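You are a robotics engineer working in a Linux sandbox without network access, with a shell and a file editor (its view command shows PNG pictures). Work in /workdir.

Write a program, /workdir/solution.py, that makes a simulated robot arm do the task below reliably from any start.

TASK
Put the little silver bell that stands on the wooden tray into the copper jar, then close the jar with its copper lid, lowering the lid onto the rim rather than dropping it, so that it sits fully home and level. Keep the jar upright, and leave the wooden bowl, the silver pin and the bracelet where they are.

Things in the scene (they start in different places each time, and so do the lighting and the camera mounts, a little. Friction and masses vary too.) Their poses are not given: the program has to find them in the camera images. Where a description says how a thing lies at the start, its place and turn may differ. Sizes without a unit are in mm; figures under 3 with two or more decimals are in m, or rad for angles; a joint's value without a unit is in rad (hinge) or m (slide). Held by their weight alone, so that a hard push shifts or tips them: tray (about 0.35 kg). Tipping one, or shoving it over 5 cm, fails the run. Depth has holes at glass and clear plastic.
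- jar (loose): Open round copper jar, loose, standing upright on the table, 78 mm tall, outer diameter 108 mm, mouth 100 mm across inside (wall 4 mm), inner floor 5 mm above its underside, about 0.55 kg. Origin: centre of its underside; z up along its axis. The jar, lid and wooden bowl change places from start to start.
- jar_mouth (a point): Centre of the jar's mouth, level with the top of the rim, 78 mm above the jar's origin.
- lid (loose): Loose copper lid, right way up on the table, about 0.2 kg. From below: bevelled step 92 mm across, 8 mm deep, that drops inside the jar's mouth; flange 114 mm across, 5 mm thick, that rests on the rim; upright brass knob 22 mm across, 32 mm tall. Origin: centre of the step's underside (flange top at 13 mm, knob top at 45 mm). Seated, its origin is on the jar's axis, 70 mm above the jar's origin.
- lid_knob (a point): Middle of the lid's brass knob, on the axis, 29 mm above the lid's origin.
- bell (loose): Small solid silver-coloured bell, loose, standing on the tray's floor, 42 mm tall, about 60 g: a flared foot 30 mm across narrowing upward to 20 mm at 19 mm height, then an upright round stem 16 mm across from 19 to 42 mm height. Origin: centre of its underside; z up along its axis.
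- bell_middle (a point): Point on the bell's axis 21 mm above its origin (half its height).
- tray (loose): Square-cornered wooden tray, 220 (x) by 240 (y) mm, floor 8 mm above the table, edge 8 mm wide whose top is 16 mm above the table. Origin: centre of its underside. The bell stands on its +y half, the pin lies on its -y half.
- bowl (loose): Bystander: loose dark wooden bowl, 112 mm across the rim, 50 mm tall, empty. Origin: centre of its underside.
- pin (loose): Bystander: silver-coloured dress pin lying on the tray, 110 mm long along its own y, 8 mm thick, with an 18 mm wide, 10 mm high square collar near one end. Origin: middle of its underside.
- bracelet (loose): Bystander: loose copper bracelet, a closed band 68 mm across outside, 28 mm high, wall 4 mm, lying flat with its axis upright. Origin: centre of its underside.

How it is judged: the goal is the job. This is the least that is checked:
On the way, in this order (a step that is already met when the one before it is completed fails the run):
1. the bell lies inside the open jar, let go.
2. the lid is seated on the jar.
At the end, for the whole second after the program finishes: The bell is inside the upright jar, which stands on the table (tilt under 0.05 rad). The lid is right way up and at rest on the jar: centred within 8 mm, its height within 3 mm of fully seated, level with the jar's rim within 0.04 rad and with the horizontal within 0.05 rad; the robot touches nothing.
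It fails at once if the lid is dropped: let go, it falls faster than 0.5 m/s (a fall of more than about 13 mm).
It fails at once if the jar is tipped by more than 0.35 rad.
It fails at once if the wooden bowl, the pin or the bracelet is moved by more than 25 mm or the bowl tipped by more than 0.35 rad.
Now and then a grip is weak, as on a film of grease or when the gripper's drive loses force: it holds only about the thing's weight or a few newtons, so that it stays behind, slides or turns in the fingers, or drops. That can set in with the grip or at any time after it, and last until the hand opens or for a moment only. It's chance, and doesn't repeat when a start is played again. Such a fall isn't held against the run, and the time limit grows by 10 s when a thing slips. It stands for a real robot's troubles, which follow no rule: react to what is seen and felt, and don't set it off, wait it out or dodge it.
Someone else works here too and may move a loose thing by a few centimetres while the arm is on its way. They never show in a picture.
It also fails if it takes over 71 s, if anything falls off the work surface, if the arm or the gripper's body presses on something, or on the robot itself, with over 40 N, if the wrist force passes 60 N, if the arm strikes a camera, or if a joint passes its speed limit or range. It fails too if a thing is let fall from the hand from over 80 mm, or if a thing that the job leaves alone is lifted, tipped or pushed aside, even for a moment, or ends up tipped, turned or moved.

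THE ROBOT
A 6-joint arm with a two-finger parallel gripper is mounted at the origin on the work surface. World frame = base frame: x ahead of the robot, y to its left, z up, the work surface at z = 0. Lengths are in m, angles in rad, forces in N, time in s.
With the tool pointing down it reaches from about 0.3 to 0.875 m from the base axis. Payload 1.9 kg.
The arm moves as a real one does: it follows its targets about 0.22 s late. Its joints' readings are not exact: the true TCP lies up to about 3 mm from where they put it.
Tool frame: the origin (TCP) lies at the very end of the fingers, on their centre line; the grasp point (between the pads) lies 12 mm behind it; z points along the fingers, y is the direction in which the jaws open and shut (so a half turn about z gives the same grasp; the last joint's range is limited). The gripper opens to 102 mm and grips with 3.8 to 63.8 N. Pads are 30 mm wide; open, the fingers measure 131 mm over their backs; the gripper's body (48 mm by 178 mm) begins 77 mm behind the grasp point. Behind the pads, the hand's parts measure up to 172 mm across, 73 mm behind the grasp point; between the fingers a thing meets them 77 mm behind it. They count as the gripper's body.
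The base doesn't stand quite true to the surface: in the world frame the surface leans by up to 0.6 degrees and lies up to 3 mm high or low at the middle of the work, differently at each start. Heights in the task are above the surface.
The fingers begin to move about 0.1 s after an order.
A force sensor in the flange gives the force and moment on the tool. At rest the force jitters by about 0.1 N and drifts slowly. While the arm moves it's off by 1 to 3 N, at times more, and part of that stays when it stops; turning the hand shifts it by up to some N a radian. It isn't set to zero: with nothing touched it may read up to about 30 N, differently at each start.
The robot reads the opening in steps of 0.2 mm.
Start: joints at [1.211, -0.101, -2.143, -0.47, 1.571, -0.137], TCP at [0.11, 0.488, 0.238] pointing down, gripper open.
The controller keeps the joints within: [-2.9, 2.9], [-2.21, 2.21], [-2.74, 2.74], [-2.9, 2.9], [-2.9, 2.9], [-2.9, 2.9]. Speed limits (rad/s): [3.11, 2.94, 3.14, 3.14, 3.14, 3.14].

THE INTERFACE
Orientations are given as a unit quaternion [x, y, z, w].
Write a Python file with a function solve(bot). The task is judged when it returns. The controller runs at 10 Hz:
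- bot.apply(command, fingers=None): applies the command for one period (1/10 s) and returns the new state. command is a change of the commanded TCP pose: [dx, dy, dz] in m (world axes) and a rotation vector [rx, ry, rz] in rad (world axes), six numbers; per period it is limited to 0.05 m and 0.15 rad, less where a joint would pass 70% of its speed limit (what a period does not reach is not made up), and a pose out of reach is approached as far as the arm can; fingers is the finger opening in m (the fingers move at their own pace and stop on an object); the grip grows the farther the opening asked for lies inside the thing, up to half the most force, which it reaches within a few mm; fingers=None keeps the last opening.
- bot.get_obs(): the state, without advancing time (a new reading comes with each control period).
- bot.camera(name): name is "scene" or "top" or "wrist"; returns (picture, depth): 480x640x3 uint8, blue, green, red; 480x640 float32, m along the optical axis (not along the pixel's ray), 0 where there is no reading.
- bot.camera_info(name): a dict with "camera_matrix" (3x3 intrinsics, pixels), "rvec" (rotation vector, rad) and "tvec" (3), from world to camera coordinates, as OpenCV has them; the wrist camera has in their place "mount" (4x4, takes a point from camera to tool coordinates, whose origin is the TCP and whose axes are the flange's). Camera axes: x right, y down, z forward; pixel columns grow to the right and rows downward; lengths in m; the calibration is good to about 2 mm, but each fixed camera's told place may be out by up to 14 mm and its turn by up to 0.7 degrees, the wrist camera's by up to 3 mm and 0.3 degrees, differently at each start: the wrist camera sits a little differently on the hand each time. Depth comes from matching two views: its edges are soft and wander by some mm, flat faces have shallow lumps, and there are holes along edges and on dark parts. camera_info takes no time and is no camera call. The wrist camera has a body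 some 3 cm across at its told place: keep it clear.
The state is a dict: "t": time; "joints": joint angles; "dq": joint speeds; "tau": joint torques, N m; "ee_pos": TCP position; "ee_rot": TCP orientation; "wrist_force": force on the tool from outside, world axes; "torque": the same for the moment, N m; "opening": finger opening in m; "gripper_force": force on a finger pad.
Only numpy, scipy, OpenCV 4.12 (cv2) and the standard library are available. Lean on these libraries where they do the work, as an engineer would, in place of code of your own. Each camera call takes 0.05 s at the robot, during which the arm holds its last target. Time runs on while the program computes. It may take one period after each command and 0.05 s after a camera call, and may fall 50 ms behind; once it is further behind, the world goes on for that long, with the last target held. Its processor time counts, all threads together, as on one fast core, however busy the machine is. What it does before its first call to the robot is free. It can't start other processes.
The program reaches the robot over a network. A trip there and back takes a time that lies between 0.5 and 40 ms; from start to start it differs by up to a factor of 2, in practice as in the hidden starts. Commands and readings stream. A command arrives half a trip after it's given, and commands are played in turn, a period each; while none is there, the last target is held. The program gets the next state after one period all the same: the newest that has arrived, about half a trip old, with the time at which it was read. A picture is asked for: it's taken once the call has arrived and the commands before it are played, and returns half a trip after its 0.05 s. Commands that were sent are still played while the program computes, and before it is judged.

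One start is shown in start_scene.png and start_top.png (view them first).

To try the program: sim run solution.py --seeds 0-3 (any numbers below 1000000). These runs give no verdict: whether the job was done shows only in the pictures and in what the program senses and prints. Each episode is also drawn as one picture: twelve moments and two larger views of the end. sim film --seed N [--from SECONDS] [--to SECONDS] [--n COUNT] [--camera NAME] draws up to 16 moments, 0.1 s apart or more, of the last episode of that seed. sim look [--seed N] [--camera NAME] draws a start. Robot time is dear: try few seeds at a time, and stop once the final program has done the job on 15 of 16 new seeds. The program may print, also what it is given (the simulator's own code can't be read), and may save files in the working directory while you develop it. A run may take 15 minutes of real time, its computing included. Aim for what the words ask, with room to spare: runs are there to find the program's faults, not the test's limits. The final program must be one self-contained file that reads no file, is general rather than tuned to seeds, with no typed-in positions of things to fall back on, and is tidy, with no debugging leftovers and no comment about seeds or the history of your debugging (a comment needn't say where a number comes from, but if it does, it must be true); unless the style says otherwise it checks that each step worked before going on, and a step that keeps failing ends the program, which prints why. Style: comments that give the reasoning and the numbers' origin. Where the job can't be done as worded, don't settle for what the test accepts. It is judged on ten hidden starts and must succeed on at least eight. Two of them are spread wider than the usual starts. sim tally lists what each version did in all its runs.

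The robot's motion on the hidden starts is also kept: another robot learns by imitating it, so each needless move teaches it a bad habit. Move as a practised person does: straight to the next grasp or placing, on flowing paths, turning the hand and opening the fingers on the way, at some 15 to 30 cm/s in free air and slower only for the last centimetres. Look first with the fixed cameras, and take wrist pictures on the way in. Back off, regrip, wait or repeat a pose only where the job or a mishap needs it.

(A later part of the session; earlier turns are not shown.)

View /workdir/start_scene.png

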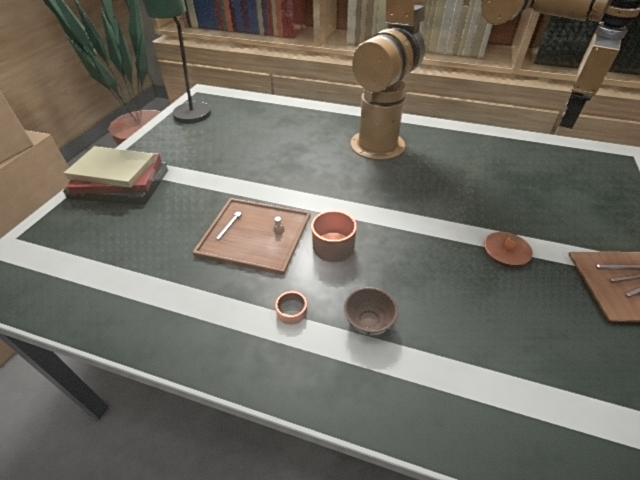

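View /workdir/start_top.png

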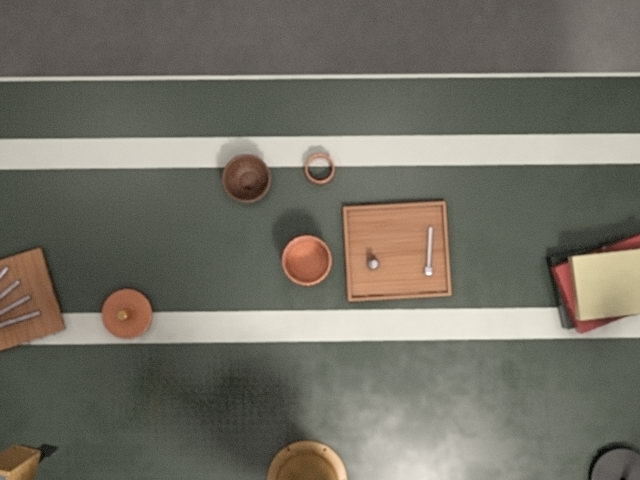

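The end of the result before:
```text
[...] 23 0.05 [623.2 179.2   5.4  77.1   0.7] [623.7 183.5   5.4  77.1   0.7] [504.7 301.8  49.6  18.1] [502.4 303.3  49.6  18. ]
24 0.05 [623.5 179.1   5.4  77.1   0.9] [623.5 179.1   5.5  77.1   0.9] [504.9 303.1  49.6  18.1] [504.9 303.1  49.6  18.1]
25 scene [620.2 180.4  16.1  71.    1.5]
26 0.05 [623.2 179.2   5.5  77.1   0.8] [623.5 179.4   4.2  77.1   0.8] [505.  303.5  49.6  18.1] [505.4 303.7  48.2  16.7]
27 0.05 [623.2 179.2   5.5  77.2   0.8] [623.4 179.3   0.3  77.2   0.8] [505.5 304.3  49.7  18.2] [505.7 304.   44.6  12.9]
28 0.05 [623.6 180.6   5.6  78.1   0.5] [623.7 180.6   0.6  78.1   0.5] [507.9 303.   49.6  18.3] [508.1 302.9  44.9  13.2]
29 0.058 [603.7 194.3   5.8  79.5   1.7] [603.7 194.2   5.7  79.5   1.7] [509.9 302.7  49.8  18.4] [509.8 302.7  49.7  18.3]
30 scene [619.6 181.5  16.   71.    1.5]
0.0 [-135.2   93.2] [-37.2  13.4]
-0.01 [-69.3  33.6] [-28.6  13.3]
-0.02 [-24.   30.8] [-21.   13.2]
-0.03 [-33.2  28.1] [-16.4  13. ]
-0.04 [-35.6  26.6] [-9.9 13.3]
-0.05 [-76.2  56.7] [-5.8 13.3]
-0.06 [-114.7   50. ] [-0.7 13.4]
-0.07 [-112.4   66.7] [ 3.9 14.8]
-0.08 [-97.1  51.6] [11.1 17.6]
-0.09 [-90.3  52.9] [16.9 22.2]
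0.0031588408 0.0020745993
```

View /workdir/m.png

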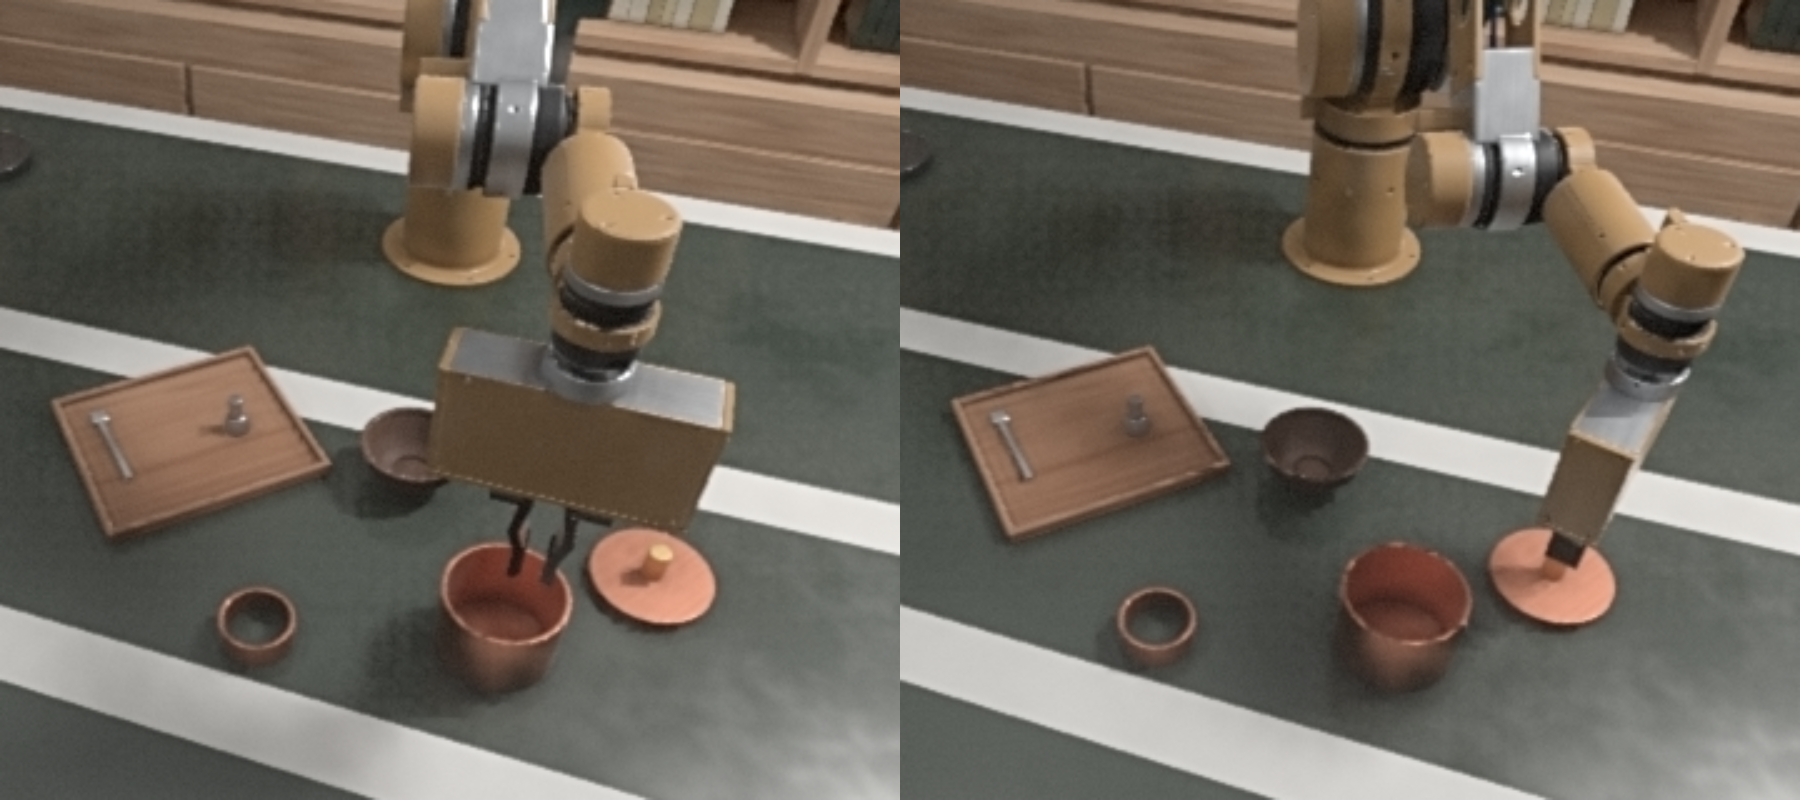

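```bash
cd /workdir; cat > solution.py <<'E'
"""Put the bell into the jar, then close the jar with its lid.

The fixed cameras say roughly where things are (their mounts may be out by 2 to
3 cm at the table). The wrist camera corrects each goal on the way in. The jar's
rim and the lid in the hand are both measured by the wrist camera, with the hand
turned the same way, so the errors of its mount and of the joints cancel where it
matters: the lid's step has only 4 mm of play. Both placings end by touch.

Lengths are in m. A "height" is above the table; z is in the robot's frame.
"""
from collections import deque, namedtuple

import cv2
import numpy as np
from scipy import ndimage
from scipy.optimize import least_squares
from scipy.spatial.transform import Rotation

# Sizes from the task description.
JAR_HEIGHT, JAR_FLOOR, JAR_INNER, JAR_OUTER = 0.078, 0.005, 0.050, 0.054
FLANGE_RADIUS, FLANGE_TOP, KNOB_WIDTH = 0.057, 0.013, 0.022
SEATED_FLANGE = 0.070 + FLANGE_TOP
BELL_HEIGHT, STEM_WIDTH, FOOT_WIDTH = 0.042, 0.016, 0.030
TRAY_FLOOR, BOWL_HEIGHT = 0.008, 0.050
PERIOD, EXPOSURE = 0.1, 0.05

# Grasps.
BELL_GRIP = 0.022      # fingertips over the bell's underside: 3 mm clear of the flared foot
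LID_GRIP = 0.005       # fingertips over the flange: 27 mm of the knob are in the hand
READY = 0.055          # opening on the way in: 16 mm to spare on either side of the knob
SQUEEZE = 0.008        # asked opening: full grip on stem or knob, and a loss shows at once

# Motion.
CRUISE, NEAR_SPEED = 0.28, 0.07   # m/s in free air, and over the last 2.5 cm
CREEP = 0.010          # m/s into a contact: the arm's 0.22 s lag then adds only about 2 mm
ACCEL, TURN_RATE = 0.7, 1.1       # m/s^2 and rad/s, well inside the controller's limits
BEND = 0.045           # height of the curves that join rising, crossing and descending
INNER_REACH = 0.37     # paths bow round the base, clear of the 0.3 m the arm can't enter
TOUCH, BUMP = 3.5, 14.0           # N; the force reading is off by 1 to 3 N in motion

SEARCH = 0.10          # a fixed camera's error plus a shove of a few centimetres
TRIES = 4
UP = np.array([0.0, 0.0, 1.0])

Peg = namedtuple("Peg", "xy support rise cells tops colour")
Bell = namedtuple("Bell", "base stem")    # point under its middle; stem direction if it lies
Lid = namedtuple("Lid", "centre normal")  # of the flange's upper face


class Mishap(Exception):
    """A step went wrong and may be tried again."""


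class GiveUp(Exception):
    """The job can't be finished."""


def norm(v):
    return np.linalg.norm(v, axis=-1)


def hand_down(yaw):
    """Fingers straight down, the tool's x (the camera's side) along yaw."""
    return Rotation.from_euler("xz", [np.pi, yaw])


def facing(point):
    """Everything here is round, so the hand just turns with the base."""
    return hand_down(np.arctan2(point[1], point[0]))


def tilt_to(normal):
    """Turn from upright to normal. Under 0.025 rad it is only the table's lean and noise."""
    if normal[2] > np.cos(0.025):
        return Rotation.identity()
    return Rotation.align_vectors([normal], [UP])[0]


# ------------------------------------------------------------------ perception

def fit_plane(points, tolerance):
    """(a, b, c) of the main plane z = ax + by + c by RANSAC, or None.

    Points under a plane count against it, so that the table wins over the tray.
    """
    if len(points) < 100:
        return None
    points = points[::len(points) // 1500 + 1].astype(float)
    design, z = np.c_[points[:, :2], np.ones(len(points))], points[:, 2]
    picks = np.random.default_rng(0).integers(len(z), size=(60, 3))
    planes = (np.linalg.pinv(design[picks]) @ z[picks][..., None])[..., 0]
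    error = z - planes @ design.T
    plane = planes[np.argmax((abs(error) < tolerance).sum(1) - (error < -2 * tolerance).sum(1))]
    for _ in range(3):
        close = abs(z - design @ plane) < tolerance
        plane = np.linalg.lstsq(design[close], z[close], rcond=None)[0]
    return plane


def coverage(offsets):
    """Share of the full circle, in 10 degree sectors, in which there are points."""
    return len(np.unique(np.degrees(np.arctan2(offsets[:, 1], offsets[:, 0])) // 10)) / 36


class View:
    """One picture as points in the robot's frame, with their heights over the table."""

    def __init__(self, picture, depth, info, tcp=None, rot=None):
        self.picture, self.tcp, self.rot = picture, tcp, rot
        self.from_wrist = "mount" in info
        k = np.asarray(info["camera_matrix"], np.float32)
        rows, cols = (np.arange(n, dtype=np.float32) for n in depth.shape)
        local = cv2.merge([(cols - k[0, 2]) / k[0, 0] * depth,
                           (rows[:, None] - k[1, 2]) / k[1, 1] * depth, depth])
        if self.from_wrist:
            mount = np.asarray(info["mount"])
            pose = np.c_[rot.as_matrix(), tcp] @ mount
            # The hand: all behind the fingertips and within the body's thickness,
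            # widened by 5 pixels for the depth's soft edges.
            tool = cv2.transform(local, mount[:3])
            hand = (depth > 0) & (tool[..., 2] < -0.001) & (abs(tool[..., 0]) < 0.032)
            self.hand = cv2.dilate(hand.view(np.uint8), np.ones((11, 11), np.uint8)) > 0
        else:
            to_world = cv2.Rodrigues(np.asarray(info["rvec"], float))[0].T
            pose = np.c_[to_world, -to_world @ np.ravel(info["tvec"])]
            self.hand = np.zeros(depth.shape, bool)
        self.eye = pose[:, 3]
        self.points = cv2.transform(local, pose)
        self.x, self.y, self.z = cv2.split(self.points)
        # A fixed camera's errors can put the table up to about 4 cm off z = 0.
        self.valid = (depth > 0) & ~self.hand & (self.z > -0.045)
        sample = self.points[::6, ::6][self.valid[::6, ::6]]
        sample = sample[(sample[:, 2] < 0.045) & (norm(sample[:, :2]) < 1.0) & (sample[:, 0] > 0.1)]
        self.table = fit_plane(sample, 0.0015 if self.from_wrist else 0.004)
        if self.table is None:                    # a useless picture: nothing is found in it
            self.table, self.valid = np.zeros(3), np.zeros_like(self.valid)
        self.height = self.over(self.table)

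    def over(self, plane):
        a, b, c = map(float, plane)
        return self.z - (a * self.x + b * self.y + c)

    def on_table(self, xy, height=0.0):
        return np.array([xy[0], xy[1], self.table @ [xy[0], xy[1], 1] + height])

    def within(self, centre, radius):
        dx, dy = self.x - float(centre[0]), self.y - float(centre[1])
        return self.valid & (dx * dx + dy * dy < radius ** 2)

    def grid(self, mask, centre, radius, cell):
        """Map from above of the greatest height (-1: unseen), its corner, each point's cell."""
        corner, n = np.asarray(centre[:2]) - radius, int(2 * radius / cell) + 2
        index = tuple(np.rint((c[mask] - c0) / cell).astype(int)
                      for c, c0 in zip((self.x, self.y), corner))
        tops = np.full(n * n, -1, np.float32)
        np.maximum.at(tops, index[0] * n + index[1], self.height[mask])
        return tops.reshape(n, n), corner, index


def find_pegs(view, near, radius):
    """Small things that stand out from what they rest on: the bell and the lid's knob."""
    cell = 0.002 if view.from_wrist else 0.004
    mask = view.within(near, radius + 0.05) & (view.height < 0.14)
    if not mask.any():
        return []
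    tops, corner, index = view.grid(mask, near, radius + 0.05, cell)
    seen = tops > -1
    filled = tops[tuple(ndimage.distance_transform_edt(~seen, return_distances=False,
                                                       return_indices=True))]
    # Opening with a disc wider than the bell's foot leaves the supporting surfaces.
    size = int(0.044 / cell) | 1
    ground = cv2.morphologyEx(filled, cv2.MORPH_OPEN,
                              cv2.getStructuringElement(cv2.MORPH_ELLIPSE, (size, size)))
    # 12 mm: over the pin (10) and the tray's edge (8), under a lying bell's stem (16).
    labels, _ = ndimage.label(seen & (tops - ground > 0.012), np.ones((3, 3)))
    point_labels, colours = labels[index], view.picture[mask]
    pegs = []
    for label, box in enumerate(ndimage.find_objects(labels), 1):
        blob = labels[box] == label
        cells = corner + cell * (np.argwhere(blob) + [box[0].start, box[1].start])
        sides = np.array(cv2.minAreaRect(cells.astype(np.float32))[1]) + cell
        support = float(np.median(ground[box][blob]))
        rise = float(tops[box][blob].max()) - support
        # The rings of the jar, bowl and bracelet are all wider than 58 mm.
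        if (0.011 < sides.min() < 0.042 and sides.max() < 0.058 and 0.019 < rise < 0.052
                and norm(cells.mean(0) - near[:2]) < radius):
            pegs.append(Peg(cells.mean(0), support, rise, cells, tops[box][blob] - support,
                            np.median(colours[point_labels == label], axis=0)))
    return pegs


def warmth(colour):
    """Near 0 for silver; higher for brass, copper and wood, which lack blue."""
    return (colour[2] - colour[0]) / max(colour[2], 1.0)


def lid_likeness(view, peg):
    """Near 1 if the peg stands on a disc of the flange's size with a step down around it."""
    mask = view.within(peg.xy, 0.080)
    distance, height = norm(view.points[mask][:, :2] - peg.xy), view.height[mask]
    disc, around = height[(distance > 0.024) & (distance < 0.048)], height[distance > 0.066]
    if min(len(disc), len(around)) < 20:
        return 0.0
    level = max(np.median(disc), FLANGE_TOP)
    return np.mean(abs(disc - level) < 0.0045) * np.mean(abs(around - level) > 0.009)


def spot_lid(view, pegs):
    """The peg that is the lid's knob, or None."""
    scores = [lid_likeness(view, peg) + warmth(peg.colour) for peg in pegs]
    return pegs[np.argmax(scores)] if pegs and max(scores) > 0.6 else None


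def find_bell(view, near, radius):
    """The bell, standing or lying, or None."""
    pegs = [peg for peg in find_pegs(view, near, radius)
            if warmth(peg.colour) < 0.36 and lid_likeness(view, peg) < 0.5]
    if not pegs:
        return None
    peg = min(pegs, key=lambda p: warmth(p.colour) + norm(p.xy - near[:2]) - 5 * p.rise)
    # Lying, it is no higher than its foot is wide. The fixed cameras are too coarse to tell.
    if peg.rise > (BELL_HEIGHT + FOOT_WIDTH) / 2 or not view.from_wrist:
        top = peg.cells[peg.tops > peg.rise - 0.006]
        return Bell(view.on_table(top.mean(0), peg.support), None)
    offsets = peg.cells - peg.xy
    stem = np.linalg.svd(offsets, full_matrices=False)[2][0]
    if (offsets @ stem) @ peg.tops > 0:           # the stem is the lower end
        stem = -stem
    along = offsets @ stem
    middle = peg.xy + stem * (along.min() + along.max()) / 2
    return Bell(view.on_table(middle, peg.support), np.r_[stem, 0.0])


def find_jar(view, near, radius, least_arc=0.5):
    """Centre of the jar's underside, or None if less than least_arc of its wall shows."""
    cell, wall = 0.004, (JAR_INNER + JAR_OUTER) / 2
    region = view.within(near, radius + 0.07) & (view.height < JAR_HEIGHT + 0.004)
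    # Only the jar makes a hollow ring above the bowl's height.
    tops, corner, _ = view.grid(region & (view.height > BOWL_HEIGHT + 0.004),
                                near, radius + 0.07, cell)
    distance = cell * np.hypot(*np.mgrid[-16:17, -16:17])
    ring, hollow = abs(distance - wall) < 0.005, distance < 0.040
    votes = cv2.filter2D(np.float32(tops > 0), -1, ring / ring.sum() - hollow / hollow.sum(),
                         borderType=cv2.BORDER_CONSTANT)
    centre = corner + cell * np.array(np.unravel_index(votes.argmax(), votes.shape))

    # The wrist camera resolves the top of the rim; the fixed ones need the wall too,
    # and see its outside where it faces them and its inside elsewhere.
    lowest = JAR_HEIGHT - 0.007 if view.from_wrist else 0.020
    points = view.points[region & (view.height > lowest)][:, :2].astype(float)
    points = points[abs(norm(points - centre) - wall) < 0.010]
    if len(points) < 60:
        return None
    if not view.from_wrist:
        outside = ((points - centre) * (view.eye[:2] - points)).sum(1) > 0
        wall = np.where(outside, JAR_OUTER, JAR_INNER)
    fit = least_squares(lambda c: norm(points - c) - wall, centre, loss="cauchy", f_scale=0.002)
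    if coverage(points[abs(fit.fun) < 0.003] - fit.x) < least_arc:
        return None
    return view.on_table(fit.x)


def fit_flange(view, knob):
    """The lid whose knob is about at knob, from its flange's plane and outline, or None."""
    ring = view.within(knob, 0.044) & ~view.within(knob, 0.018) & (view.height > 0.004)
    plane = fit_plane(view.points[ring], 0.0012)
    if plane is None:
        return None
    face = view.within(knob, FLANGE_RADIUS + 0.022) & (abs(view.over(plane)) < 0.003)
    face = cv2.morphologyEx(face.view(np.uint8), cv2.MORPH_CLOSE, np.ones((3, 3), np.uint8))
    face = cv2.morphologyEx(face, cv2.MORPH_OPEN, np.ones((7, 7), np.uint8))
    outlines = cv2.findContours(face, cv2.RETR_EXTERNAL, cv2.CHAIN_APPROX_NONE)[0]
    if not outlines:
        return None
    cols, rows = np.vstack(outlines)[:, 0].T
    hidden = cv2.dilate(view.hand.view(np.uint8), np.ones((7, 7), np.uint8)) > 0
    edge = view.points[rows, cols][view.valid[rows, cols] & ~hidden[rows, cols]]
    if len(edge) < 60:
        return None
    normal = np.r_[-plane[:2], 1] / norm(np.r_[plane[:2], 1])
    flatten = Rotation.align_vectors([UP], [normal])[0]
    edge = flatten.apply(edge)[:, :2]
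    start = flatten.apply([knob[0], knob[1], plane @ [knob[0], knob[1], 1]])
    centre = least_squares(lambda c: norm(edge - c) - FLANGE_RADIUS, start[:2],
                           loss="cauchy", f_scale=0.003).x
    # The depth's soft edge shrinks the outline a little, so the radius is then set free.
    fit = least_squares(lambda c: norm(edge - c[:2]) - c[2], np.r_[centre, FLANGE_RADIUS],
                        loss="cauchy", f_scale=0.0015)
    on_circle = abs(fit.fun) < 0.002
    if abs(fit.x[2] - FLANGE_RADIUS) > 0.004 or coverage(edge[on_circle] - fit.x[:2]) < 0.4:
        return None
    return Lid(flatten.inv().apply(np.r_[fit.x[:2], start[2]]), normal)


def find_lid(view, near, radius):
    """The lid, or None. In a wrist picture it may also lie aslant."""
    pegs = find_pegs(view, near, radius)
    if not view.from_wrist:
        knob = spot_lid(view, pegs)
        return None if knob is None else Lid(view.on_table(knob.xy, knob.support), UP)
    guesses = [peg.xy for peg in sorted(pegs, key=lambda p: -warmth(p.colour))[:2]]
    # A steeply tilted lid shows no peg, but its knob is still yellower than copper or wood.
    brass = cv2.inRange(cv2.cvtColor(view.picture, cv2.COLOR_BGR2HSV), (16, 70, 70), (28, 255, 255))
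    brass = (brass > 0) & view.within(near, radius) & (view.height > 0.02)
    if brass.sum() > 40:
        guesses.append(np.median(view.points[brass], axis=0))
    for guess in guesses + [near]:
        lid = fit_flange(view, guess)
        if lid is not None:
            return lid
    return None


# ---------------------------------------------------------------------- motion

def route(start, goal, leave_z, approach):
    """Points of a flowing path, and the share of the hand's turn that is done at each.

    It rises straight to leave_z, curves over, and ends straight from goal + approach.
    """
    def curve(a, b, c):
        t = np.linspace(0, 1, 30)[:, None]
        return (1 - t) ** 2 * a + 2 * t * (1 - t) * b + t ** 2 * c

    leave, arrive = np.r_[start[:2], max(start[2], leave_z)], goal + approach
    bend = min(BEND, norm((arrive - leave)[:2]) / 2)
    first = leave + UP * (bend if leave_z > start[2] else 0.0)
    second = arrive + approach / norm(approach) * bend
    run = (second - first) * min(0.5, 0.09 / max(norm(second - first), 1e-6))
    arch = np.vstack([curve(leave, first, first + run),
                      np.linspace(first + run, second - run, 60),
                      curve(second - run, second, arrive)])
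    across = norm(arch[:, :2] - leave[:2])
    across /= max(across.max(), 1e-6)
    # Bow outward just enough to stay within reach.
    radius = norm(arch[:, :2])
    hump = np.sin(np.pi * across)
    lack = min(INNER_REACH, radius[0], radius[-1]) - radius
    bow = max(0.0, (lack / np.maximum(hump, 0.3)).max())
    arch[:, :2] *= (1 + bow * hump / radius)[:, None]
    turned = across if bend == BEND else np.linspace(0, 1, len(arch))
    return (np.vstack([np.linspace(start, leave, 30), arch, np.linspace(arrive, goal, 40)]),
            np.r_[np.zeros(30), turned, np.ones(40)])


def timetable(points, turned, angle, near_speed):
    """Times for a path under the speed, bend and acceleration limits.

    Returns them with rows of (x, y, z, share of the turn, length left).
    """
    steps = np.maximum(norm(np.diff(points, axis=0)),
                       abs(np.diff(turned)) * angle * CRUISE / TURN_RATE) + 1e-9
    along = np.r_[0, np.cumsum(steps)]
    s, ds = np.linspace(0, along[-1], max(int(along[-1] / 0.002), 8), retstep=True)
    path = np.column_stack([np.interp(s, along, column) for column in (*points.T, turned)])
    left = s[-1] - s
    curvature = norm(np.gradient(np.gradient(path[:, :3], ds, axis=0), ds, axis=0))
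    limit = np.minimum(np.where(left < 0.025, near_speed, CRUISE) ** 2,
                       1.5 * ACCEL / np.clip(curvature, 1e-6, 300))
    limit[[0, -1]] = 0
    # The speed squared may change by 2 * ACCEL a metre, forward and backward.
    ramp = 2 * ACCEL * s
    limit = np.minimum.accumulate(limit - ramp) + ramp
    limit = np.minimum.accumulate((limit + ramp)[::-1])[::-1] - ramp
    speed = np.sqrt(np.maximum(limit, 1e-12))
    return np.r_[0, np.cumsum(2 * ds / (speed[1:] + speed[:-1]))], np.c_[path, left]


class Arm:
    """Keeps the commanded pose, follows paths and watches the force and the grip."""

    def __init__(self, bot):
        self.bot, self.state = bot, bot.get_obs()
        self.pos, self.rot = self.tcp, Rotation.from_quat(self.state["ee_rot"])
        self.held = None                          # width of the thing in the fingers
        # The sensor has no zero and drifts, so forces count from their recent median.
        self.forces = deque([self.state["wrist_force"]], maxlen=9)

    @property
    def tcp(self):
        return np.array(self.state["ee_pos"], float)

    def step(self, pos=None, rot=None, fingers=None):
        pos = self.pos if pos is None else pos
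        rot = self.rot if rot is None else rot
        move, turn = pos - self.pos, (rot * self.rot.inv()).as_rotvec()
        # Stay under the controller's limits, beyond which it would drop part of the step.
        share = 1 / max(1.0, norm(move) / 0.045, norm(turn) / 0.14)
        self.state = self.bot.apply(share * np.r_[move, turn], fingers)
        self.pos, self.rot = self.pos + share * move, Rotation.from_rotvec(share * turn) * self.rot
        self.forces.append(self.state["wrist_force"])

    def view(self, camera):
        before = self.bot.get_obs()
        picture, depth = self.bot.camera(camera)
        after = self.state = self.bot.get_obs()
        # A picture shows the start of its 0.05 s: take the hand's pose at that moment.
        share = 1 - EXPOSURE / max(after["t"] - before["t"], EXPOSURE)
        tcp = (1 - share) * np.asarray(before["ee_pos"]) + share * np.asarray(after["ee_pos"])
        rot = Rotation.from_quat([before["ee_rot"], after["ee_rot"]]).mean([1 - share, share])
        return View(picture, depth, self.bot.camera_info(camera), tcp, rot)

    def check(self):
        if norm(self.state["wrist_force"] - np.median(self.forces, axis=0)) > BUMP:
            self.step(self.tcp + 0.004 * UP)      # take back what the target is ahead
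            raise Mishap("the hand met something on its way")
        if self.held and self.state["opening"] < SQUEEZE + 0.004:
            self.held = None
            raise Mishap("it slipped out of the fingers")

    def travel(self, goal, rot, leave_z=0.0, approach=0.001 * UP, fingers=None,
               looks=(), near_speed=NEAR_SPEED):
        """Move to (goal, rot); the fingers are set once the hand is above leave_z.

        looks holds (distance, function) pairs. The function is called with that much
        path left (if negative: that much done) and may return a better (goal, rot),
        which is blended in without stopping.
        """
        start_rot = self.rot
        turn = (rot * start_rot.inv()).as_rotvec()
        times, path = timetable(*route(self.pos, goal, leave_z, approach), norm(turn), near_speed)
        looks = sorted(((d if d > 0 else max(path[0, 4] + d, 0.0), look) for d, look in looks),
                       key=lambda pair: pair[0])
        wanted, shift = np.zeros(6), np.zeros(6)
        clock, pace, left = 0.0, 1.0, path[0, 4]
        while clock < times[-1] or norm(wanted - shift) > 1e-6:
            gap = wanted - shift
            size = max(norm(gap[:3]), 0.15 * norm(gap[3:]))
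            shift += gap * (1.0 if size < 0.001 else min(0.5, 0.012 / size))
            # A late, large correction holds up the descent until the hand is in line.
            pace = pace / 3 if size > 0.005 and left < 0.09 else min(1.0, pace + 0.35)
            clock += pace * PERIOD
            *point, share, left = (np.interp(clock, times, column) for column in path.T)
            self.step(point + shift[:3],
                      Rotation.from_rotvec(shift[3:]) * Rotation.from_rotvec(share * turn) * start_rot,
                      fingers)if False else None
            clear = self.tcp[2] > leave_z - 0.005
            self.step(point + shift[:3],
                      Rotation.from_rotvec(shift[3:]) * Rotation.from_rotvec(share * turn) * start_rot,
                      fingers if clear or left < norm(approach) else None)
            self.check()
            if looks and left <= looks[-1][0]:
                look = looks.pop()[1]
                while looks and left <= looks[-1][0] and looks[-1][1] is look:
                    looks.pop()                   # on a short path several fall due at once
                better = look()
                if better is not None:
                    wanted = np.r_[better[0] - goal, (better[1] * rot.inv()).as_rotvec()]

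    def catch_up(self, tolerance):
        """Let the lagging arm come within tolerance of its target."""
        for _ in range(10):
            if norm(self.tcp - self.pos) < tolerance:
                return
            self.step()
            self.check()
        self.pos, self.rot = self.tcp, Rotation.from_quat(self.state["ee_rot"])
        raise Mishap("the arm did not reach its target")

    def rise(self, z):
        """Straight up to z, ending with the fingers pointing down."""
        x_axis = self.rot.apply([1, 0, 0])
        self.travel(np.r_[self.pos[:2], max(z, self.pos[2] + 0.002)],
                    hand_down(np.arctan2(x_axis[1], x_axis[0])),
                    leave_z=min(self.pos[2] + 0.03, z - 0.001), approach=-0.001 * UP,
                    near_speed=CRUISE)

    def grip(self, narrowest, widest):
        """Close the fingers and check that what they hold has the right width."""
        self.catch_up(0.004)                      # the rest is made up before the fingers start
        for tick in range(12):
            before = self.state["opening"]
            self.step(fingers=SQUEEZE)
            if tick >= 2 and before - self.state["opening"] < 0.0007:
                break
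        width = self.state["opening"]
        if not narrowest - 0.003 < width < widest + 0.003:
            raise Mishap(f"the fingers closed to {1000 * width:.0f} mm")
        self.held = width

    def release(self, room):
        """Open the fingers by room."""
        opening, self.held = self.state["opening"] + room, None
        for _ in range(8):
            self.step(fingers=opening)
            if self.state["opening"] > opening - room / 2:
                return
        raise GiveUp("the fingers do not open")

    def touch_down(self, lowest_z):
        """Creep down until what is held rests on something; returns the TCP's z there."""
        free = np.median(self.forces, axis=0)[2]
        while self.state["wrist_force"][2] - free < TOUCH:
            if self.pos[2] < lowest_z:
                raise Mishap("nothing was felt where it should have come to rest")
            self.check()
            self.step(self.pos - CREEP * PERIOD * UP)
        z = self.tcp[2]
        self.step(np.r_[self.pos[:2], z])         # the target is ahead of the arm: stop pressing
        return z


# --------------------------------------------------------------------- the job

class Job:
    def __init__(self, bot):
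        self.arm = Arm(bot)
        self.bell = self.jar = self.lid = None
        self.top_error = np.zeros(3)     # what to add to the first look's places
        self.scene_error = None          # what to add to the scene camera's place for the jar

    def survey(self):
        """Rough places of the three things, anywhere in front of the robot and within reach."""
        middle, radius = np.array([0.5, 0.0]), 0.62
        for camera in ("top", "top", "scene", "scene"):
            view = self.arm.view(camera)
            pegs = [peg for peg in find_pegs(view, middle, radius)
                    if 0.25 < norm(peg.xy) < 0.92 and 0.003 < peg.support < 0.022]
            knob = spot_lid(view, pegs)
            bells = [peg for peg in pegs if peg is not knob and warmth(peg.colour) < 0.36]
            self.jar = find_jar(view, middle, radius)
            if knob is not None and bells and self.jar is not None:
                bell = max(bells, key=lambda peg: peg.rise)
                # The robot's own z = 0 is nearer the truth than a fixed camera's.
                self.bell = Bell(np.r_[bell.xy, TRAY_FLOOR], None)
                self.lid = Lid(np.r_[knob.xy, FLANGE_TOP], UP)
                self.jar[2] = 0.0
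                return
        raise GiveUp("the fixed cameras do not show the bell, the jar and the lid")

    def clear_z(self, hang, reach):
        """TCP z from which to move sideways with something hanging below and reaching out."""
        by_jar = norm((self.arm.pos - self.jar)[:2]) < JAR_OUTER + reach + 0.06
        return self.jar[2] + hang + (JAR_HEIGHT + 0.012 if by_jar else BOWL_HEIGHT + 0.005)

    def search(self, find, place, near):
        """After a mishap: find a thing again, once it has come to rest."""
        last = None
        for _ in range(12):
            for camera, radius in (("wrist", 0.25), ("top", 0.4), ("scene", 0.4)):
                thing = find(self.arm.view(camera), near, radius)
                if thing is not None:
                    break
            if thing is not None and last is not None and norm(place(thing) - place(last)) < 0.004:
                return thing
            if thing is None and last is None and _ >= 2:
                break
            last = thing
            self.arm.step()
            self.arm.step()
        return last

    def back_off(self):
        """After a mishap: go up to where the wrist camera has a wide view."""
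        if not self.arm.held and self.arm.state["opening"] < FOOT_WIDTH + 0.004:
            self.arm.release(0.010)
        self.arm.rise(0.16)

    # The bell.

    def bell_grasp(self):
        base, stem = self.bell
        if stem is None:
            return base + BELL_GRIP * UP, facing(base)
        # Lying: the 30 mm pads take the stem alone, their tips just off the surface.
        side = stem if stem @ self.arm.rot.apply([1, 0, 0]) > 0 else -stem
        if side @ base < -0.5 * norm(base):       # keep the last joint within its range
            side = -side
        return base + 0.014 * stem + 0.003 * UP, hand_down(np.arctan2(side[1], side[0]))

    def pick_bell(self):
        sightings = []

        def look():
            bell = find_bell(self.arm.view("wrist"), self.bell.base, SEARCH)
            sightings.append(bell is not None)
            if bell is not None:
                self.bell = bell
                return self.bell_grasp()

        def last_look():
            better = look()
            if not any(sightings[-2:]):
                raise Mishap("the wrist camera does not show the bell")
            return better

        self.arm.travel(*self.bell_grasp(), approach=0.06 * UP, fingers=READY,
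                        looks=[(0.24, look), (0.12, look), (0.055, last_look)])
        self.arm.grip(STEM_WIDTH, FOOT_WIDTH)

    def place_bell(self):
        arm = self.arm
        held = self.bell_in_hand
        sightings = []

        def pose():
            rot = facing(self.jar)
            return self.jar + (JAR_FLOOR + 0.003) * UP - rot.apply(held), rot

        def look():
            jar = find_jar(arm.view("wrist"), self.jar, SEARCH, least_arc=0.4)
            sightings.append(jar is not None)
            if jar is not None:
                self.jar = jar
                return pose()

        def last_look():
            better = look()
            if not any(sightings[-2:]):
                raise Mishap("the wrist camera does not show the jar")
            return better

        arm.travel(*pose(), self.clear_z(held[2], FOOT_WIDTH), approach=0.085 * UP,
                   looks=[(0.25, look), (0.14, look), (0.085, last_look)])
        arm.touch_down(pose()[0][2] - 0.012)
        arm.release(0.012)
E
cat > t.py <<'E'
import pickle,time,glob
from solution import *
np.set_printoptions(precision=4,suppress=True,linewidth=200)
cv2.setNumThreads(1)
for n in range(6):
    d=pickle.load(open(f'data/s{n}.pkl','rb'))
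    for c in('top','scene'):
        t=time.process_time();v=View(*d[c],d[c+'_i']);m=np.array([.5,0]);P=find_pegs(v,m,.62);j=find_jar(v,m,.62)
        print(n,c,j,round(time.process_time()-t,3))
        for p in P: print('    ',p.xy,'sup %.3f rise %.3f warm %.2f lid %.2f'%(p.support,p.rise,warmth(p.colour),lid_likeness(v,p)))
L,S=pickle.load(open('data/hover.pkl','rb'))
for i,(c,a,im,b,info) in enumerate(L):
    T=[time.process_time()];v=View(*im,info,a['ee_pos'],Rotation.from_quat(a['ee_rot']));T+=[time.process_time()]
    b=find_bell(v,np.array([.45,-.13]),.1);T+=[time.process_time()];j=find_jar(v,np.array([.64,.19]),.1,.4);T+=[time.process_time()];l=find_lid(v,np.array([.516,.307]),.1);T+=[time.process_time()]
    print(i,c,b and b.base,[round(warmth(p.colour),2) for p in find_pegs(v,np.array([.45,.1]),.3)],j,l and l.centre,(np.diff(T)*1e3).round())
E
OMP_NUM_THREADS=1 python3 t.py
```

```text
0 top [0.6363 0.1847 0.0134] 0.04
     [ 0.4504 -0.135 ] sup 0.008 rise 0.040 warm 0.38 lid 0.04
     [ 0.4846 -0.2726] sup 0.007 rise 0.022 warm 0.13 lid 0.22
     [ 0.488 -0.562] sup 0.029 rise 0.027 warm 0.17 lid 0.03
     [ 0.51   -0.5996] sup 0.045 rise 0.023 warm 0.24 lid 0.03
     [0.5167 0.3129] sup 0.012 rise 0.033 warm 0.47 lid 0.66
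     [0.7154 0.0026] sup -0.000 rise 0.020 warm 0.33 lid 0.08
0 scene [0.6175 0.1819 0.0164] 0.028
     [ 0.424  -0.1391] sup 0.008 rise 0.034 warm 0.25 lid 0.05
     [0.4947 0.3107] sup 0.012 rise 0.033 warm 0.50 lid 0.94
1 top [0.6879 0.2362 0.01  ] 0.032
     [ 0.4998 -0.2372] sup 0.010 rise 0.037 warm 0.19 lid 0.14
     [ 0.5124 -0.0286] sup 0.010 rise 0.031 warm 0.45 lid 0.73
1 scene [ 0.6696  0.2423 -0.003 ] 0.026
     [ 0.4825 -0.2233] sup 0.007 rise 0.037 warm 0.28 lid 0.04
     [ 0.4901 -0.0218] sup 0.013 rise 0.031 warm 0.56 lid 0.92
     [ 0.506  -0.5869] sup 0.052 rise 0.023 warm 0.42 lid 0.08
2 top [ 0.5328  0.3327 -0.0007] 0.028
     [ 0.5038 -0.5838] sup 0.006 rise 0.025 warm 0.08 lid 0.03
     [ 0.5645 -0.3299] sup 0.006 rise 0.035 warm 0.30 lid 0.03
     [0.6705 0.0565] sup 0.012 rise 0.029 warm 0.47 lid 0.70
     [ 0.7078 -0.0216] sup -0.001 rise 0.020 warm 0.30 lid 0.14
     [ 0.7434 -0.0324] sup -0.001 rise 0.021 warm 0.25 lid 0.07
2 scene [ 0.5312  0.3421 -0.0084] 0.024
     [ 0.4763 -0.5681] sup 0.020 rise 0.036 warm 0.43 lid 0.08
     [ 0.513  -0.6084] sup 0.042 rise 0.035 warm 0.29 lid 0.07
     [ 0.5558 -0.3187] sup 0.008 rise 0.037 warm 0.27 lid 0.00
     [0.6622 0.0711] sup 0.011 rise 0.036 warm 0.50 lid 0.90
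3 top [0.5594 0.3342 0.0017] 0.028
     [ 0.0401 -0.0258] sup 0.045 rise 0.045 warm 0.58 lid 0.05
     [ 0.4679 -0.3177] sup 0.005 rise 0.040 warm 0.25 lid 0.12
     [0.5996 0.394 ] sup 0.005 rise 0.024 warm 0.27 lid 0.05
     [0.6822 0.0705] sup 0.010 rise 0.034 warm 0.47 lid 0.75
     [ 0.7729 -0.0666] sup -0.006 rise 0.022 warm 0.26 lid 0.03
3 scene [ 0.5713  0.315  -0.0091] 0.025
     [ 0.4771 -0.3388] sup 0.008 rise 0.037 warm 0.32 lid 0.15
     [0.6873 0.0497] sup 0.014 rise 0.032 warm 0.48 lid 0.96
4 top None 0.029
     [ 0.5526 -0.0499] sup 0.012 rise 0.036 warm 0.48 lid 0.71
     [ 0.6034 -0.2679] sup 0.005 rise 0.038 warm 0.25 lid 0.04
     [ 0.7191 -0.0269] sup -0.001 rise 0.021 warm 0.28 lid 0.06
4 scene [0.6335 0.0642 0.0101] 0.025
     [ 0.3842 -0.6048] sup 0.054 rise 0.026 warm 0.37 lid 0.07
     [ 0.503  -0.6139] sup 0.047 rise 0.034 warm 0.29 lid 0.06
     [ 0.5468 -0.0589] sup 0.013 rise 0.032 warm 0.33 lid 0.87
5 top None 0.03
     [0.504  0.3427] sup 0.011 rise 0.032 warm 0.39 lid 0.60
     [ 0.6525 -0.2895] sup 0.006 rise 0.038 warm 0.20 lid 0.03
     [ 0.7223 -0.0446] sup -0.000 rise 0.020 warm 0.36 lid 0.08
5 scene [ 0.429  -0.0128  0.0045] 0.024
     [0.0185 0.055 ] sup 0.078 rise 0.041 warm 0.45 lid 0.02
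     [ 0.49   -0.5756] sup 0.035 rise 0.020 warm 0.38 lid 0.07
     [0.4979 0.332 ] sup 0.013 rise 0.032 warm 0.56 lid 0.93
     [ 0.6609 -0.2952] sup 0.008 rise 0.036 warm 0.33 lid 0.06
0 wrist [ 0.4362 -0.1381  0.0105] [np.float64(0.18), np.float64(0.36)] None None [23.  7.  1.  4.]
1 scene [ 0.4273 -0.1373  0.0218] [np.float64(0.26), np.float64(0.25), np.float64(0.48)] [0.6178 0.1811 0.0162] [0.4984 0.3077 0.031 ] [3. 5. 5. 3.]
2 wrist [ 0.4352 -0.1382  0.0107] [np.float64(0.35), np.float64(0.21)] None None [5. 7. 1. 2.]
3 scene [ 0.4258 -0.1324  0.0241] [np.float64(0.26), np.float64(0.52)] [0.618  0.1811 0.0163] [0.497  0.3114 0.0317] [3. 4. 4. 3.]
4 wrist [ 0.4358 -0.1398  0.0101] [np.float64(0.14)] None None [7. 7. 1. 4.]
5 wrist [ 0.4369 -0.1346  0.01  ] [np.float64(0.19)] None None [4. 7. 1. 4.]
6 wrist None [] None None [3. 5. 5. 5.]
7 wrist [ 0.4409 -0.1426  0.0219] [np.float64(0.25)] [0.6194 0.1793 0.0046] None [ 4.  6.  6. 11.]
8 wrist None [np.float64(0.24), np.float64(0.09), np.float64(0.55)] [0.6201 0.1789 0.0047] [0.4999 0.3043 0.0179] [ 4.  4.  6. 12.]
9 wrist None [np.float64(0.51)] [0.6213 0.1788 0.0049] [0.5001 0.3049 0.0181] [ 4.  4.  5. 11.]
10 wrist None [] [0.6221 0.1793 0.005 ] [0.5022 0.3039 0.018 ] [ 3.  3.  4. 12.]
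11 wrist None [] [0.6224 0.1795 0.005 ] None [ 4.  3.  4. 10.]
12 wrist None [] [0.6227 0.1798 0.005 ] None [ 4.  3.  4. 11.]
13 scene [ 0.4297 -0.1383  0.0222] [np.float64(0.25), np.float64(0.04), np.float64(0.03)] [0.6179 0.181  0.0163] [0.4954 0.311  0.0309] [3. 3. 4. 3.]
14 wrist None [] [0.6229 0.1799 0.005 ] None [ 3.  3.  4. 10.]
15 scene [ 0.4288 -0.1376  0.0216] [np.float64(0.26)] [0.6182 0.182  0.0164] None [3. 3. 4. 3.]
16 top [ 0.4456 -0.1392  0.0207] [np.float64(0.06), np.float64(0.26), np.float64(0.43)] None [0.5163 0.3191 0.0324] [3. 3. 4. 3.]
17 wrist None [] [0.6229 0.18   0.005 ] None [ 5.  3.  4. 11.]
18 wrist None [] [0.6226 0.1799 0.005 ] None [ 3.  3.  4. 10.]
19 wrist None [np.float64(0.57)] [0.6228 0.1799 0.005 ] [0.5022 0.3036 0.0182] [ 3.  3.  5. 12.]
20 wrist None [np.float64(0.43)] [0.6224 0.1799 0.005 ] [0.5021 0.3031 0.0181] [ 3.  0.  5. 12.]
21 wrist None [np.float64(0.41), np.float64(0.37), np.float64(0.44)] [0.6229 0.1794 0.005 ] [0.5027 0.3025 0.0181] [ 4.  0.  5. 12.]
22 wrist None [np.float64(0.4)] [0.623  0.1789 0.0051] [0.5034 0.3018 0.0181] [ 3.  0.  5. 12.]
23 wrist None [np.float64(0.4)] None [0.5041 0.3016 0.0181] [ 3.  0.  5. 12.]
24 wrist None [np.float64(0.4)] None [0.5045 0.3017 0.0181] [ 3.  0.  4. 12.]
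25 scene [ 0.4325 -0.137   0.0218] [np.float64(0.25), np.float64(0.08)] [0.6183 0.1813 0.0164] None [3. 3. 4. 2.]
26 wrist None [np.float64(0.4)] None [0.5044 0.3014 0.0181] [ 4.  0.  5. 12.]
27 wrist None [np.float64(0.44)] None [0.5046 0.302  0.0182] [ 3.  0.  4. 12.]
28 wrist None [np.float64(0.49)] None [0.505  0.302  0.0182] [ 3.  0.  4. 12.]
29 wrist None [np.float64(0.44)] None [0.5046 0.3018 0.0184] [ 4.  0.  1. 13.]
30 scene [ 0.4325 -0.137   0.0221] [np.float64(0.25)] [0.6177 0.1822 0.0164] None [3. 3. 4. 2.]
```

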